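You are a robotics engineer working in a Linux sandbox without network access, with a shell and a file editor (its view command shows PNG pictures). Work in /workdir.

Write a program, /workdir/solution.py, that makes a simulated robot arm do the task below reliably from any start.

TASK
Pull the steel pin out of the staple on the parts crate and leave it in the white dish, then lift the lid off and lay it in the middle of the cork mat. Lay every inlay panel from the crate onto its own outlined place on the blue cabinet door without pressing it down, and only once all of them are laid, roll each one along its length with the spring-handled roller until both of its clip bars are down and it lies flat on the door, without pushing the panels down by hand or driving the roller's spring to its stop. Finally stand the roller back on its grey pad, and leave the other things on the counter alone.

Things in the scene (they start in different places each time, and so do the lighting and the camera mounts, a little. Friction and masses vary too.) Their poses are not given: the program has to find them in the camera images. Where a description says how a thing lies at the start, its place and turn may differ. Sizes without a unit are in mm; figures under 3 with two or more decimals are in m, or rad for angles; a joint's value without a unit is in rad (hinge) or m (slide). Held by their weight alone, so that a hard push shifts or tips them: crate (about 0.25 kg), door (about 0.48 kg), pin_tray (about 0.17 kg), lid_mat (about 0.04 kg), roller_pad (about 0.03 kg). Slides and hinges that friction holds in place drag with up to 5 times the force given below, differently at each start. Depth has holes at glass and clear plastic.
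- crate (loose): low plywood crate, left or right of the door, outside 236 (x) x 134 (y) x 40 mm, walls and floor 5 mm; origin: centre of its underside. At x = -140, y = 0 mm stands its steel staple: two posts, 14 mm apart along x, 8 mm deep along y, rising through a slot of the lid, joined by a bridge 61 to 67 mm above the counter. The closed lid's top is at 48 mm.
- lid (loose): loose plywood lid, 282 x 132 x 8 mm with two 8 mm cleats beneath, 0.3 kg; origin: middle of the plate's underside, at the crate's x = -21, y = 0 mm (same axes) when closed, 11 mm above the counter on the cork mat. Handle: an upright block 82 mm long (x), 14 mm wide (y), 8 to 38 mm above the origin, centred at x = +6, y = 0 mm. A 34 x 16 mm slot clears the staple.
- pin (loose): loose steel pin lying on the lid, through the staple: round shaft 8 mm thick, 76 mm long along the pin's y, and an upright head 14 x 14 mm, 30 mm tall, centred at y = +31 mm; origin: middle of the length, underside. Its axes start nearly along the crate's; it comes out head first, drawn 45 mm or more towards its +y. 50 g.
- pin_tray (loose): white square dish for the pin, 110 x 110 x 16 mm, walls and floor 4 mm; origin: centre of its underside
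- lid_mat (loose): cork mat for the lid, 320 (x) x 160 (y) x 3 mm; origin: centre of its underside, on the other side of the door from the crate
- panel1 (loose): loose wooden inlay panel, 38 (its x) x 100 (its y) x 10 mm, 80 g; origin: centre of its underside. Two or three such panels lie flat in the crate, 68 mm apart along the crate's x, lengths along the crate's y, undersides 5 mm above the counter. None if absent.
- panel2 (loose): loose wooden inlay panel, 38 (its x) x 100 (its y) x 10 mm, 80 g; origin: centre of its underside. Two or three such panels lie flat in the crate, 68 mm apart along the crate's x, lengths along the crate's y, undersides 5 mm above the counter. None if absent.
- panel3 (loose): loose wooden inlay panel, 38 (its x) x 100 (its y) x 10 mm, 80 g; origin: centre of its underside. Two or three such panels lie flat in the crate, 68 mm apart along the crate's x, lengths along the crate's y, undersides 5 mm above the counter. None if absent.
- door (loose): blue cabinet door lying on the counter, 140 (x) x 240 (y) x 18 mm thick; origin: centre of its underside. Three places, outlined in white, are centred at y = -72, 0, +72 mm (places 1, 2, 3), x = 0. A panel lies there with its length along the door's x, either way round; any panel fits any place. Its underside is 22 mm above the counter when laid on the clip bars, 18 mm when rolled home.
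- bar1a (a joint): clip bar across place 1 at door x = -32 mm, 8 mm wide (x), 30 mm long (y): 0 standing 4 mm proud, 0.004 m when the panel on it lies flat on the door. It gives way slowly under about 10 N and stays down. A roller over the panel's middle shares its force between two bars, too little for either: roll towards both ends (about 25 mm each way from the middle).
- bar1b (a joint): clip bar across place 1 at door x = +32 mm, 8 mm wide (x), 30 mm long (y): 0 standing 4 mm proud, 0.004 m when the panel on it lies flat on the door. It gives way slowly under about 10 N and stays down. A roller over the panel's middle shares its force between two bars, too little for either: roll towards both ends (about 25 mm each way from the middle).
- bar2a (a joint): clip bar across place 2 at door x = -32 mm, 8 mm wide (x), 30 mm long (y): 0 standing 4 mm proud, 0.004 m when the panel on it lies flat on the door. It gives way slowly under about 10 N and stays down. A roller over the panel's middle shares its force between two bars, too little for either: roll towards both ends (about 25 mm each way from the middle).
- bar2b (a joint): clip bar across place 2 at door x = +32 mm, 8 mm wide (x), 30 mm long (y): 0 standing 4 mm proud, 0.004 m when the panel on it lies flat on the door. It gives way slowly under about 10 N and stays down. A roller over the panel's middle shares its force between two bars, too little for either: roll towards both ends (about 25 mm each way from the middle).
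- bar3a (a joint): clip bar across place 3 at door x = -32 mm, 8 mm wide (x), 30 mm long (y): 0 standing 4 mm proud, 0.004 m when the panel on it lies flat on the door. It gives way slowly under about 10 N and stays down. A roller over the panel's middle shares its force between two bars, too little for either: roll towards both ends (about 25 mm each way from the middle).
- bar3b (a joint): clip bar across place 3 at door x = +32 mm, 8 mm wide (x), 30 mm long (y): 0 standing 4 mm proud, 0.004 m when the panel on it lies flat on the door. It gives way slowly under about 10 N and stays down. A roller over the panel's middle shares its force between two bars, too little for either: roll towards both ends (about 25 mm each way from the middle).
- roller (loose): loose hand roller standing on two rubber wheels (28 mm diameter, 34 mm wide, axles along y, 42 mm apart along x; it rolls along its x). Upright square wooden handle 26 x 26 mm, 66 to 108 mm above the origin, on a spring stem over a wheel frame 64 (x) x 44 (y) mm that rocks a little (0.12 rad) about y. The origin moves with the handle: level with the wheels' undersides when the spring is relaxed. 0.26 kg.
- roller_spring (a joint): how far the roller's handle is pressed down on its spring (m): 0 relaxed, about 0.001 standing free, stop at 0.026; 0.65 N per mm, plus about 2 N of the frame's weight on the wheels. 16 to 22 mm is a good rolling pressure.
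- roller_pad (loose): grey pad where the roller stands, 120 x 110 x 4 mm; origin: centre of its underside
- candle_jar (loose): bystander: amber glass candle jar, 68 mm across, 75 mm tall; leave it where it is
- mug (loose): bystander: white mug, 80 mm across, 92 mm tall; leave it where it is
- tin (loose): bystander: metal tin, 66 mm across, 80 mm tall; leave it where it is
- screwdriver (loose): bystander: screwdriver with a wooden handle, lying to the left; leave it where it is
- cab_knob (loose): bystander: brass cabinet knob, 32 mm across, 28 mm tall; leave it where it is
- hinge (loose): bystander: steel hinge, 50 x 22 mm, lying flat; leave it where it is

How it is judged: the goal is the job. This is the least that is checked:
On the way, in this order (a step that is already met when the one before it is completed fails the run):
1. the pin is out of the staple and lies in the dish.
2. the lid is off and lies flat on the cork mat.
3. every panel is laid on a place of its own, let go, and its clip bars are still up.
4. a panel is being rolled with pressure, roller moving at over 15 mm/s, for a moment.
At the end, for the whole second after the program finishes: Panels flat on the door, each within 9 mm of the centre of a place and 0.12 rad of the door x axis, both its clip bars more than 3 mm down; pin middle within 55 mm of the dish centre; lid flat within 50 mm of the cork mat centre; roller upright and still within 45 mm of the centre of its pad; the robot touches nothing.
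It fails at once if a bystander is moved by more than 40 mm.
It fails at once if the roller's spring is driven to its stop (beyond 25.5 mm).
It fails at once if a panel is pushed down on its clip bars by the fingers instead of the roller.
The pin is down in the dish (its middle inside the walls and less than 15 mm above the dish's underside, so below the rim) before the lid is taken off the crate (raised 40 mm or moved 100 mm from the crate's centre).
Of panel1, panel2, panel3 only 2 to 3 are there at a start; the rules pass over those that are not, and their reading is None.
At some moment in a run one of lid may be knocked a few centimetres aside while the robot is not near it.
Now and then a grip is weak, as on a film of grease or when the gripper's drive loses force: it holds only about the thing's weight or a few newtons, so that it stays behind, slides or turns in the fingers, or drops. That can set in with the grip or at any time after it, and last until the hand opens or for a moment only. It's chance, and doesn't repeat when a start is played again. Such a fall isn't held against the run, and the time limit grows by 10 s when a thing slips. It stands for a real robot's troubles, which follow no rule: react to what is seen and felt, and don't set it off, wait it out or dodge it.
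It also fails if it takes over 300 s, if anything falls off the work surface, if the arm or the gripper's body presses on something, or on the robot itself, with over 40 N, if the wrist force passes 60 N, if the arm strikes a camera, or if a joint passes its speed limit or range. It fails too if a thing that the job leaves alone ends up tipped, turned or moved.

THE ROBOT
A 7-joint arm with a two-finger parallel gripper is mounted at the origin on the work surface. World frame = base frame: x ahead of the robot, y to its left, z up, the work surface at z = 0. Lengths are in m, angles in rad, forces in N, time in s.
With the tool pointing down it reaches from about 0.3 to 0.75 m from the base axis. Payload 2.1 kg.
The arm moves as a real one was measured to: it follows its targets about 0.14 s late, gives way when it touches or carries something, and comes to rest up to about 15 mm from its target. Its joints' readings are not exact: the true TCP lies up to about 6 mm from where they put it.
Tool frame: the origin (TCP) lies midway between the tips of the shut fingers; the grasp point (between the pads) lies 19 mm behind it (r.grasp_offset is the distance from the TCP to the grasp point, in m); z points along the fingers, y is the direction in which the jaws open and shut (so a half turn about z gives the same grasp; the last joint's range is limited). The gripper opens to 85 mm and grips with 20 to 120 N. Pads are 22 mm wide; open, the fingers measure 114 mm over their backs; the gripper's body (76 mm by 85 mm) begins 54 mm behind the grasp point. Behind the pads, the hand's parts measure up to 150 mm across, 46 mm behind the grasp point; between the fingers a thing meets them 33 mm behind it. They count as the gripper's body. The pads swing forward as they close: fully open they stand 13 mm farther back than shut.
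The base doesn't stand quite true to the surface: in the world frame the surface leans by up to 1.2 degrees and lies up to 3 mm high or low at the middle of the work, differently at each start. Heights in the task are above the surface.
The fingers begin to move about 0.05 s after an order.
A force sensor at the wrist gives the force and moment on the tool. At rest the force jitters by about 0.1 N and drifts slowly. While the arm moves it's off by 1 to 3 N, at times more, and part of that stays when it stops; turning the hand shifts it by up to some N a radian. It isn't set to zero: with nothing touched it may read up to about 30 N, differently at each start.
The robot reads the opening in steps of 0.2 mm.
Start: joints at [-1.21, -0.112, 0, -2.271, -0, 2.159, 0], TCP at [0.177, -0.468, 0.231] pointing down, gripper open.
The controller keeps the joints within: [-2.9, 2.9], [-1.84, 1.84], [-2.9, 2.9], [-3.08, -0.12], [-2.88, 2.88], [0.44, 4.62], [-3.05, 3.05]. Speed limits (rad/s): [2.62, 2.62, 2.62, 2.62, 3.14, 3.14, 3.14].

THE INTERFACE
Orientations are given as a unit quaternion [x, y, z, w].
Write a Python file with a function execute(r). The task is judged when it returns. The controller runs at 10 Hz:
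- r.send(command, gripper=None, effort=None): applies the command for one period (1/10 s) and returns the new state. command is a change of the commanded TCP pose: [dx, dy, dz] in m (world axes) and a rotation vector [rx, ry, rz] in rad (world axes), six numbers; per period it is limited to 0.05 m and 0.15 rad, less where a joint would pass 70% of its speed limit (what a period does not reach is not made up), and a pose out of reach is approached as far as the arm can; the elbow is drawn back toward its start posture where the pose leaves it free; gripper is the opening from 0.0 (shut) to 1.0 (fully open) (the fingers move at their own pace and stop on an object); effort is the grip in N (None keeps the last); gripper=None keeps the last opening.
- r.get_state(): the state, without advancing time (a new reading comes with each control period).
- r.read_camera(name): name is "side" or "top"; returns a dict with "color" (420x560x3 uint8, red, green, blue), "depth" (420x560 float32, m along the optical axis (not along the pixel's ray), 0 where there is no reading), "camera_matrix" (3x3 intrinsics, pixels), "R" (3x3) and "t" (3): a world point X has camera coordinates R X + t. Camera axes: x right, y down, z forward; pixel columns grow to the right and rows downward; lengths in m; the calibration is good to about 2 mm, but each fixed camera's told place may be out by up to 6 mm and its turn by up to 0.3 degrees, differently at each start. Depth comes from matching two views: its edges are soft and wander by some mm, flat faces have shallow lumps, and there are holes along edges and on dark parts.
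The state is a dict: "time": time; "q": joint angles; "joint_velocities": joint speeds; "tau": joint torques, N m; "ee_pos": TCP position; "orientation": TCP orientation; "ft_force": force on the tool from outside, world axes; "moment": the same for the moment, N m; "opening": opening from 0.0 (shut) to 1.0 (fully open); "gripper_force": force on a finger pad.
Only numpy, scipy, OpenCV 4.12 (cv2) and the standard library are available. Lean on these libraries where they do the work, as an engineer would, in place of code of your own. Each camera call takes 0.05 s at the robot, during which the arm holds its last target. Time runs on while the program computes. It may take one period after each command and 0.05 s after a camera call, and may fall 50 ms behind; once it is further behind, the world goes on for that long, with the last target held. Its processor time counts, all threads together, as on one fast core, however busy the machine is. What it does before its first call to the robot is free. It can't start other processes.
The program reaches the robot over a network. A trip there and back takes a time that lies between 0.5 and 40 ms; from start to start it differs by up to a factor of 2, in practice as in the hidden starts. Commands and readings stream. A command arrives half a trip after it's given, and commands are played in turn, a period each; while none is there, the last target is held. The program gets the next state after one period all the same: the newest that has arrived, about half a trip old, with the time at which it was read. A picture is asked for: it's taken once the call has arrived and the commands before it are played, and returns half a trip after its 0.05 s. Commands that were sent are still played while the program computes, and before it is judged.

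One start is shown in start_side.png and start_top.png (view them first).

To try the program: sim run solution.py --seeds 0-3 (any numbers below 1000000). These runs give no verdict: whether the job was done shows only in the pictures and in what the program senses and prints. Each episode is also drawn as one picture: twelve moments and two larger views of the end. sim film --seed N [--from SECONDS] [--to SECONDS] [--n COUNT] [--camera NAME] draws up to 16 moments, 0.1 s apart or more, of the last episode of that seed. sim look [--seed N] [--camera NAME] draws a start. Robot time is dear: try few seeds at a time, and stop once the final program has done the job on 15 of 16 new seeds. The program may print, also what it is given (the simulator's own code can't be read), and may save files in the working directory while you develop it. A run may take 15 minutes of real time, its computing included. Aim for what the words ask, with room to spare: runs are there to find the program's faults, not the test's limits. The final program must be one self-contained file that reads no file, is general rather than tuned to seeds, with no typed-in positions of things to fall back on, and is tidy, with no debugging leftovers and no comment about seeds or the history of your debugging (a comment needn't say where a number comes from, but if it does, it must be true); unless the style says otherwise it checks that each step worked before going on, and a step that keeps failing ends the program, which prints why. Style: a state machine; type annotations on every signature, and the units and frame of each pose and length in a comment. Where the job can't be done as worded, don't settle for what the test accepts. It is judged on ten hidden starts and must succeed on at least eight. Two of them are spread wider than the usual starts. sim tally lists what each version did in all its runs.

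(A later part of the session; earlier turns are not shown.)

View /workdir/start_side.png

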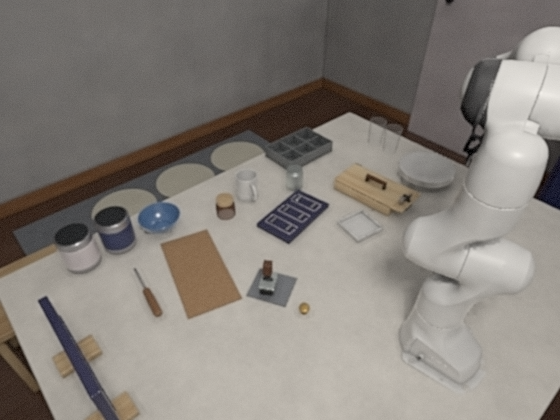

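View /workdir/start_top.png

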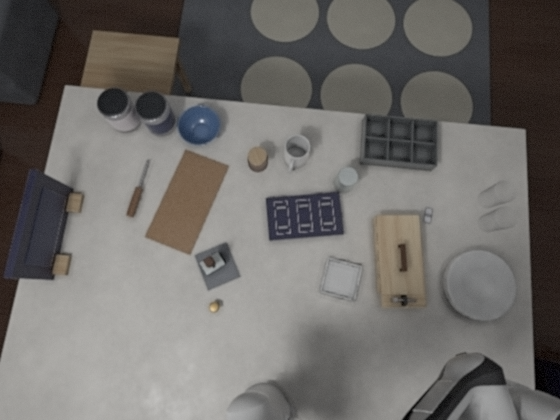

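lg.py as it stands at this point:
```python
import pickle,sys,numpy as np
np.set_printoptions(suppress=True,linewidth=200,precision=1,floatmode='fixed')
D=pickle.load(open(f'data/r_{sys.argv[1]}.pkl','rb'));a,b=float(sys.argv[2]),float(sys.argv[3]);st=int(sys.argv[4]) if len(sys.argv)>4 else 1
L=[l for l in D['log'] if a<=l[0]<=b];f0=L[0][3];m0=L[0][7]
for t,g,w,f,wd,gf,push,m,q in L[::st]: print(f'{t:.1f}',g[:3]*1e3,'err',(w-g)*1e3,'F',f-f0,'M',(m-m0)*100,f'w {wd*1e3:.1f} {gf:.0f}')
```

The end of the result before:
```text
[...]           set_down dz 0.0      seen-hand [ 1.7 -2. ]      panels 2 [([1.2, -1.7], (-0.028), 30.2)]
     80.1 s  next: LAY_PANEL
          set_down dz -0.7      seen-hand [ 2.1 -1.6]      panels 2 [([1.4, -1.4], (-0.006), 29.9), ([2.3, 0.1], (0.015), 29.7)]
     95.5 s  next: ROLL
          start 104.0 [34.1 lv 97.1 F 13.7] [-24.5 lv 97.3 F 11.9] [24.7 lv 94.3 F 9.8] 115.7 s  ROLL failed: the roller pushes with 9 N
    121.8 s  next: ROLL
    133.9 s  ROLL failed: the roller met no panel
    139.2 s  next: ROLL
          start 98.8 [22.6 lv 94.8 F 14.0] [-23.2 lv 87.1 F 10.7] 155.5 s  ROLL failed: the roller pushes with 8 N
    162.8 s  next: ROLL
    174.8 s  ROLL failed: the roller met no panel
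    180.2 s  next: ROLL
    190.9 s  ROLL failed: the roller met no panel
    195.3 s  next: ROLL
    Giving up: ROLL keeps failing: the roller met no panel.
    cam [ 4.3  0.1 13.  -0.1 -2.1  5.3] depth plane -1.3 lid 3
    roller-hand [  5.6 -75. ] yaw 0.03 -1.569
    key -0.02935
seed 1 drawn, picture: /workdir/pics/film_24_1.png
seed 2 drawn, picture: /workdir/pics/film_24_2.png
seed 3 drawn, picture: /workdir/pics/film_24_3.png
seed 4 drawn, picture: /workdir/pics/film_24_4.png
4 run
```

```bash
cd /workdir; python3 lg.py -0.02935 104.5 111.5; python3 lg.py 0.04059 105.5 109 
```

```text
104.5 [611.5  24.7 117.0] err [2.2 0.2 0.0 3.3] F [0.0 0.0 0.0] M [0.0 0.0 0.0] w 25.4 44
104.6 [611.5  24.7 117.0] err [2.1 0.6 0.4 3.5] F [-0.0  0.0  0.2] M [ 1.3 -0.0 -1.0] w 25.4 44
104.7 [611.5  24.7 117.0] err [1.9 1.1 0.5 3.8] F [-0.3  0.3  0.1] M [-0.4  1.2 -1.6] w 25.4 44
104.8 [611.5  24.7 117.0] err [1.7 1.4 0.5 3.9] F [-0.0  0.5  0.0] M [-1.3  2.4  0.8] w 25.4 44
104.9 [611.5  24.7 115.0] err [1.6 1.6 2.3 3.8] F [ 0.3 -0.0  0.0] M [-0.3 -0.5 -0.7] w 25.4 44
105.0 [611.5  24.7 113.0] err [0.9 2.0 3.5 3.4] F [ 0.1  0.5 -0.2] M [-2.6  0.4  0.6] w 25.4 44
105.1 [611.5  24.7 111.0] err [0.2 2.7 4.1 1.6] F [0.0 0.1 0.2] M [-0.9 -0.5  0.7] w 25.4 44
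105.2 [611.5  24.7 109.0] err [-0.9  3.0  4.3  1.9] F [-0.0  0.6  0.0] M [-0.3  0.0  0.1] w 25.4 44
105.3 [611.5  24.7 107.0] err [-2.0  3.2  4.6  2.6] F [-0.7  0.6 -0.5] M [ 1.8  3.1 -0.6] w 25.4 44
105.4 [611.5  24.7 105.0] err [-2.6  3.0  4.9  3.5] F [-0.5  0.7  0.4] M [ 2.9  1.2 -0.5] w 25.4 44
105.5 [611.5  24.7 103.0] err [-2.5  2.2  5.0  1.9] F [-0.4  0.9  0.1] M [ 2.0 -0.3  0.2] w 25.4 44
105.6 [611.5  24.7 101.0] err [-2.6  0.8  4.6 -0.6] F [-0.2  0.7  0.4] M [ 0.9 -0.9  0.0] w 25.4 44
105.7 [611.5  24.7  99.0] err [-2.6 -0.2  4.2 -2.8] F [-0.2  0.0  2.5] M [13.6 11.1 -0.1] w 25.4 44
105.8 [611.5  24.7  97.0] err [-2.1 -0.3  5.7 -3.4] F [-0.6  0.1  3.0] M [-1.8 17.9 -1.0] w 25.4 44
105.9 [611.5  24.7  95.0] err [-1.5 -0.4  7.4 -3.8] F [-0.7  0.1  3.3] M [-2.8 19.6 -1.0] w 25.4 44
106.0 [611.5  24.7  93.0] err [-0.9 -0.4  8.5 -2.8] F [-1.0  0.1  4.3] M [-0.7 25.5 -0.1] w 25.4 44
106.1 [611.5  24.7  91.0] err [-0.3 -0.2  9.0 -0.3] F [-0.8 -0.2  5.2] M [-4.2 25.8 -1.3] w 25.4 44
106.2 [611.5  24.7 100.0] err [ 0.5 -0.1 -1.5  2.3] F [-0.9  0.3  5.6] M [-3.4 26.8 -2.3] w 25.4 45
106.3 [611.5  24.7 100.0] err [ 1.0 -0.0 -2.2  3.7] F [-0.6  0.1  6.0] M [-2.7 26.7 -3.9] w 25.4 45
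106.4 [611.5  24.7 100.0] err [ 1.2 -0.0 -2.2  4.4] F [-0.9  0.2  6.1] M [-1.0 26.4 -4.8] w 25.4 45
106.5 [611.5  24.7 100.0] err [ 1.3 -0.0 -2.2  4.8] F [-0.8  0.3  6.0] M [-0.4 26.8 -2.6] w 25.4 45
106.6 [611.5  24.7  96.8] err [ 1.3 -0.1  1.0  5.4] F [-0.8  0.1  6.1] M [ 5.6 22.6 -4.2] w 25.4 45
106.7 [611.5  24.7  93.9] err [1.3 0.1 3.9 3.5] F [-0.6  0.1  6.5] M [-3.8 20.4 -0.3] w 25.4 45
106.8 [611.5  24.7  91.3] err [1.2 0.2 5.2 2.6] F [-0.6  0.3  7.3] M [-6.3 16.3  1.9] w 25.4 45
106.9 [611.5  24.7  89.1] err [1.1 0.3 4.1 2.4] F [0.8 0.2 7.7] M [-0.3  6.7  2.3] w 25.4 46
107.0 [611.5  24.7  87.2] err [1.1 0.3 1.4 2.5] F [ 0.1  0.2 10.4] M [-2.0 20.1  0.6] w 24.8 98
107.1 [611.5  24.7  85.7] err [ 1.1  0.3 -0.5  2.5] F [-1.0 -0.3 12.5] M [-5.3 31.7  0.8] w 24.8 98
107.2 [611.5  24.7  84.5] err [ 1.2  0.3 -1.0  2.4] F [-1.3  0.1 13.3] M [-3.7 36.1  0.4] w 24.8 98
107.3 [611.5  24.7  83.7] err [ 1.2  0.3 -0.7  2.4] F [-1.3  0.3 14.1] M [-3.3 35.6  1.2] w 24.8 98
107.4 [611.5  24.7  83.1] err [ 1.1  0.3 -0.5  2.4] F [-0.8  0.1 14.1] M [-3.1 29.3  1.4] w 24.8 98
107.5 [611.5  24.7  83.0] err [ 1.1  0.3 -0.7  2.3] F [-1.0  0.2 14.2] M [-2.2 28.7  0.9] w 24.8 98
107.6 [609.8  24.7  83.0] err [ 2.8  0.3 -0.9  2.2] F [-0.7  0.2 14.7] M [-2.0 30.9  0.1] w 24.8 98
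107.7 [607.0  24.6  83.0] err [ 5.5  0.4 -1.4  2.1] F [-0.7  0.6 14.8] M [ 0.2 24.1  0.9] w 24.8 98
107.8 [604.2  24.5  83.0] err [ 8.2  0.5 -2.2  2.0] F [ 0.1  0.2 15.3] M [-0.3  3.5  1.3] w 24.8 98
107.9 [601.4  24.5  83.0] err [10.8  0.6 -2.3  2.1] F [ 1.1 -0.0 15.3] M [ -0.2 -29.1   0.4] w 24.8 98
108.0 [598.6  24.4  83.0] err [12.9  0.7 -1.7  2.2] F [ 1.6  0.0 15.2] M [ -2.8 -40.9   0.8] w 24.8 98
108.1 [595.8  24.3  83.0] err [13.1  0.7 -1.3  2.2] F [ 1.9 -0.5 14.8] M [ -4.1 -45.9   1.2] w 24.8 98
108.2 [593.0  24.3  83.0] err [11.9  0.6 -1.1  2.3] F [ 2.2 -0.8 14.6] M [ -6.6 -45.6   1.9] w 24.8 98
108.3 [590.2  24.2  83.0] err [10.1  0.5 -1.0  2.4] F [ 1.1  0.1 14.9] M [ -5.8 -43.1   3.3] w 24.8 98
108.4 [589.0  24.2  83.0] err [ 6.6  0.3 -0.9  2.5] F [ 1.8  0.0 14.3] M [ -7.9 -40.5   3.0] w 24.8 98
108.5 [587.8  24.1  83.0] err [ 3.6  0.2 -0.8  2.7] F [ 1.5  0.5 15.1] M [ -8.9 -36.1   1.8] w 24.8 98
108.6 [586.6  24.1  83.0] err [ 1.4  0.1 -0.8  2.8] F [ 0.9 -0.4 14.3] M [ -8.9 -30.9   1.4] w 24.8 98
108.7 [586.6  24.1  83.0] err [-1.3  0.0 -1.0  2.8] F [ 0.9 -0.3 14.1] M [ -8.9 -24.7   2.0] w 24.8 98
108.8 [586.6  24.1  83.0] err [-3.3 -0.0 -1.4  2.8] F [ 0.3 -0.1 13.7] M [-12.9  -4.4   2.3] w 24.8 98
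108.9 [586.6  24.1  83.0] err [-4.9 -0.1 -1.9  2.8] F [-0.4 -0.2 14.0] M [-14.5  13.2   1.5] w 24.8 98
109.0 [586.6  24.1  83.0] err [-6.1 -0.1 -2.6  2.7] F [-1.2 -0.3 14.2] M [-14.2  26.7   2.6] w 24.8 98
109.1 [586.6  24.1  83.0] err [-7.1 -0.1 -3.1  2.7] F [-1.5 -0.4 14.0] M [-14.9  39.5   1.2] w 24.8 98
109.2 [586.6  24.1  83.0] err [-7.9 -0.2 -3.4  2.7] F [-1.6 -0.6 13.8] M [-15.9  48.0   1.6] w 24.8 98
109.3 [586.6  24.1  83.0] err [-8.6 -0.2 -3.7  2.7] F [-1.4 -0.3 13.6] M [-16.9  54.6   0.3] w 24.8 98
109.4 [586.6  24.1  83.0] err [-9.2 -0.2 -3.9  2.7] F [-2.0 -0.5 13.8] M [-15.7  61.1   0.6] w 24.8 98
109.5 [580.3  24.0  83.0] err [-3.4 -0.1 -4.0  2.7] F [-1.7 -0.1 14.1] M [-16.4  60.1   0.9] w 24.8 98
109.6 [583.1  24.0  83.0] err [-7.6 -0.2 -4.1  2.8] F [-2.6 -0.2 13.8] M [-17.0  68.4   2.4] w 24.8 98
109.7 [585.9  24.1  83.0] err [-10.5  -0.3  -3.3   2.6] F [-2.9  0.1 12.9] M [-15.2  57.5   1.6] w 24.8 98
109.8 [588.7  24.2  83.0] err [-12.7  -0.4  -1.4   2.4] F [-3.6 -0.3 11.8] M [-13.2  79.4   1.3] w 24.8 98
109.9 [591.5  24.2  83.0] err [-14.1  -0.4  -0.3   2.2] F [-3.6  0.1 11.7] M [ -5.7 102.5  -1.3] w 24.8 98
110.0 [594.3  24.3  83.0] err [-13.7  -0.2  -0.3   2.4] F [-2.8  0.8 12.8] M [-3.9 96.5 -1.7] w 24.8 98
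110.1 [597.1  24.4  83.0] err [-12.4  -0.1  -0.7   2.5] F [-3.1  0.2 12.0] M [ -2.1 101.3  -0.2] w 24.8 98
110.2 [599.9  24.4  83.0] err [-10.5   0.0  -0.9   2.5] F [-3.4 -0.1 12.3] M [-0.6 90.9 -0.6] w 24.8 98
110.3 [602.7  24.5  83.0] err [-7.9  0.1 -0.7  2.3] F [-2.2  0.2 11.2] M [ 4.5 87.5 -0.9] w 24.8 98
110.4 [605.5  24.6  83.0] err [-5.7  0.0 -0.7  2.1] F [-3.2  0.1 11.3] M [ -6.2 101.3  -3.4] w 24.8 98
110.5 [608.3  24.6  83.0] err [-4.5 -0.2 -1.0  1.6] F [-4.1  0.4 11.6] M [ 2.6 95.1 -2.3] w 24.8 98
110.6 [611.1  24.7  83.0] err [-4.3 -0.3 -0.9  1.4] F [-2.9  0.4 12.1] M [  0.4 102.6  -2.1] w 24.8 98
110.7 [613.9  24.8  83.0] err [-4.3 -0.3 -0.5  1.2] F [-2.7  0.1 12.2] M [  0.9 104.9  -0.4] w 24.8 98
110.8 [616.7  24.9  83.0] err [-4.1 -0.3 -0.1  1.1] F [-3.7  0.6 12.9] M [ 4.8 91.9 -0.1] w 24.8 98
110.9 [619.5  24.9  83.0] err [-3.0 -0.3  0.4  1.0] F [-2.2  0.3 13.1] M [ 5.9 74.8 -0.9] w 24.8 98
111.0 [622.3  25.0  83.0] err [-2.1 -0.2  0.7  0.9] F [-2.4  0.3 12.3] M [ 6.0 73.3 -0.8] w 24.8 98
111.1 [625.1  25.1  83.0] err [-1.8 -0.2  0.8  0.8] F [-2.3  0.6 13.0] M [ 8.5 70.1 -0.5] w 24.8 98
111.2 [626.3  25.1  83.0] err [-0.1 -0.2  0.7  0.8] F [-2.2  0.4 13.2] M [10.1 65.7 -0.2] w 24.8 98
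111.3 [627.5  25.1  83.0] err [ 1.0 -0.1  0.5  0.8] F [-1.5  0.7 12.5] M [10.2 58.4 -0.5] w 24.8 98
111.4 [628.7  25.1  83.0] err [ 1.5 -0.1  0.2  0.7] F [-1.7  0.2 12.3] M [ 8.5 51.9 -0.7] w 24.8 98
105.5 [ 439.3 -378.9   47.5] err [ 1.8 -0.7  4.4  3.9] F [0.0 0.0 0.0] M [0.0 0.0 0.0] w 52.1 0
105.6 [ 439.3 -378.9   45.0] err [ 1.7 -0.6  6.5  3.7] F [0.1 0.1 0.1] M [ 1.4  1.2 -0.4] w 52.1 0
105.7 [ 439.3 -378.9   42.5] err [ 1.5 -0.3  7.4  3.4] F [-0.6 -0.1  0.7] M [ 2.1  3.0 -0.8] w 52.1 0
105.8 [ 439.3 -378.9   40.0] err [ 1.7 -0.4  7.3  3.3] F [ 0.4  0.2 -0.1] M [ 1.8  0.6 -0.4] w 52.1 0
105.9 [ 439.3 -378.9   37.5] err [ 1.5 -0.3  6.3  3.1] F [-0.0  0.0  0.2] M [ 0.8  2.0 -0.2] w 52.1 0
106.0 [ 439.3 -378.9   35.0] err [ 0.7 -0.0  4.9  2.6] F [ 0.1 -0.4 -0.7] M [ 3.3  3.8 -0.1] w 52.1 0
106.1 [ 439.3 -378.9   32.5] err [-0.2  0.2  3.9  1.9] F [-0.3 -0.0 -0.6] M [ 2.0  2.0 -0.6] w 52.1 0
106.2 [ 439.3 -378.9   30.0] err [-0.8  0.2  3.4  1.3] F [ 0.1  0.0 -0.7] M [2.1 3.7 0.6] w 52.1 0
106.3 [ 439.3 -378.9   27.5] err [-1.0  0.1  3.4  1.1] F [ 0.1  0.5 -0.5] M [ 1.3  2.4 -1.0] w 52.1 0
106.4 [ 439.3 -378.9   25.0] err [-1.1  0.2  3.5  1.1] F [-0.4 -0.2  0.4] M [3.4 1.3 0.3] w 52.1 0
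106.5 [ 439.3 -378.9   22.5] err [-1.3  0.4  3.6  1.1] F [-0.1 -0.9  0.3] M [ 2.3  1.5 -0.6] w 52.1 0
106.6 [ 439.3 -378.9   20.0] err [-1.5  0.6  3.6  1.2] F [0.0 0.2 0.4] M [0.9 2.3 0.3] w 52.1 0
106.7 [ 439.3 -378.9   17.5] err [-1.8  0.9  3.6  1.3] F [-0.2 -0.8  0.3] M [ 0.9  2.3 -0.9] w 52.1 0
106.8 [ 439.3 -378.9   15.0] err [-2.1  1.3  3.4  1.3] F [-0.7 -0.6  0.1] M [ 1.9  3.9 -1.2] w 52.1 0
106.9 [ 439.3 -378.9   12.5] err [-2.0  1.2  3.5  1.4] F [-0.1 -0.3  0.4] M [ 1.7  1.6 -0.9] w 52.1 0
107.0 [ 439.3 -378.9   10.0] err [-1.4  0.7  3.6  1.5] F [-0.2 -0.4  0.4] M [ 1.9  1.2 -0.3] w 52.1 0
107.1 [ 439.3 -378.9    7.5] err [-0.8  0.2  3.6  1.6] F [ 0.4 -0.4  0.2] M [ 1.5  0.7 -0.8] w 52.1 0
107.2 [ 439.3 -378.9    5.3] err [-0.5 -0.1  3.2  1.7] F [-0.1  0.0  0.3] M [0.6 0.9 0.3] w 52.1 0
107.3 [ 439.3 -378.9    5.3] err [-0.3 -0.2  0.7  1.8] F [-0.2 -0.4 -0.4] M [ 1.5  1.8 -1.7] w 52.1 0
107.4 [ 439.3 -378.9    5.3] err [-0.3 -0.2 -1.1  1.7] F [-0.1 -0.4 -0.6] M [ 3.6  2.7 -0.3] w 52.1 0
107.5 [ 439.3 -378.9    5.3] err [-0.1 -0.4 -1.5  1.4] F [-0.1 -0.1 -0.6] M [ 0.2  1.9 -0.2] w 49.6 0
107.6 [ 439.3 -378.9    5.3] err [-0.0 -0.6 -1.4  1.1] F [ 0.0  0.1 -0.2] M [-1.0  1.6 -0.6] w 41.7 0
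107.7 [ 439.3 -378.9    5.3] err [ 0.4 -1.0 -1.0  1.0] F [-0.4  0.2  0.0] M [ 7.3  8.2 -0.2] w 36.1 60
107.8 [ 439.3 -378.9    5.3] err [ 0.5 -1.1 -1.0  1.0] F [-0.0  0.2  0.6] M [6.4 5.6 0.9] w 36.1 60
107.9 [ 439.3 -378.9    5.3] err [ 0.5 -1.1 -1.0  1.0] F [ 0.1 -0.2 -0.7] M [1.2 0.7 0.1] w 36.3 50
108.0 [ 439.3 -378.9    8.1] err [ 0.5 -1.0 -3.9  0.9] F [ 0.1 -0.2  0.0] M [ 3.4 -1.4 -0.8] w 37.7 6
108.1 [ 439.3 -378.9   15.6] err [  0.5  -1.1 -11.2   0.9] F [-0.1 -0.0 -0.8] M [4.8 7.8 0.2] w 37.7 5
108.2 [ 439.3 -378.9   26.2] err [  1.3  -1.8 -19.5   0.9] F [-0.3  0.0 -1.4] M [ 1.7  6.1 -2.2] w 37.7 4
108.3 [ 439.3 -378.9   38.3] err [  1.9  -2.4 -25.3   0.7] F [-0.0  0.5 -0.7] M [0.4 9.2 0.5] w 37.7 2
108.4 [ 439.3 -378.9   50.4] err [  2.6  -3.0 -26.6   0.5] F [ 0.3 -0.2 -0.6] M [3.9 3.9 0.1] w 22.8 0
108.5 [ 441.9 -381.9   23.8] err [ 0.6 -0.6 12.9 -0.3] F [-0.4  0.0  1.1] M [ 3.3  7.3 -0.9] w 6.8 0
108.6 [ 441.9 -381.9   23.8] err [ 1.7 -1.6 15.8 -0.4] F [ 0.8 -0.5  1.9] M [-1.1 -0.0 -0.6] w 0.0 0
108.7 [ 441.9 -381.9   23.8] err [ 0.2 -0.4  9.2 -0.4] F [-0.4  0.3  0.6] M [ 2.8  3.6 -1.6] w 0.0 0
108.8 [ 441.9 -381.9   23.8] err [-0.7  0.4  1.9 -0.3] F [ 0.1 -0.2 -0.5] M [2.3 3.4 0.5] w 0.0 0
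108.9 [ 441.9 -381.9   23.8] err [-0.8  0.5 -2.9 -0.3] F [-0.3 -0.5 -0.5] M [ 2.9  1.7 -0.4] w 0.0 0
```

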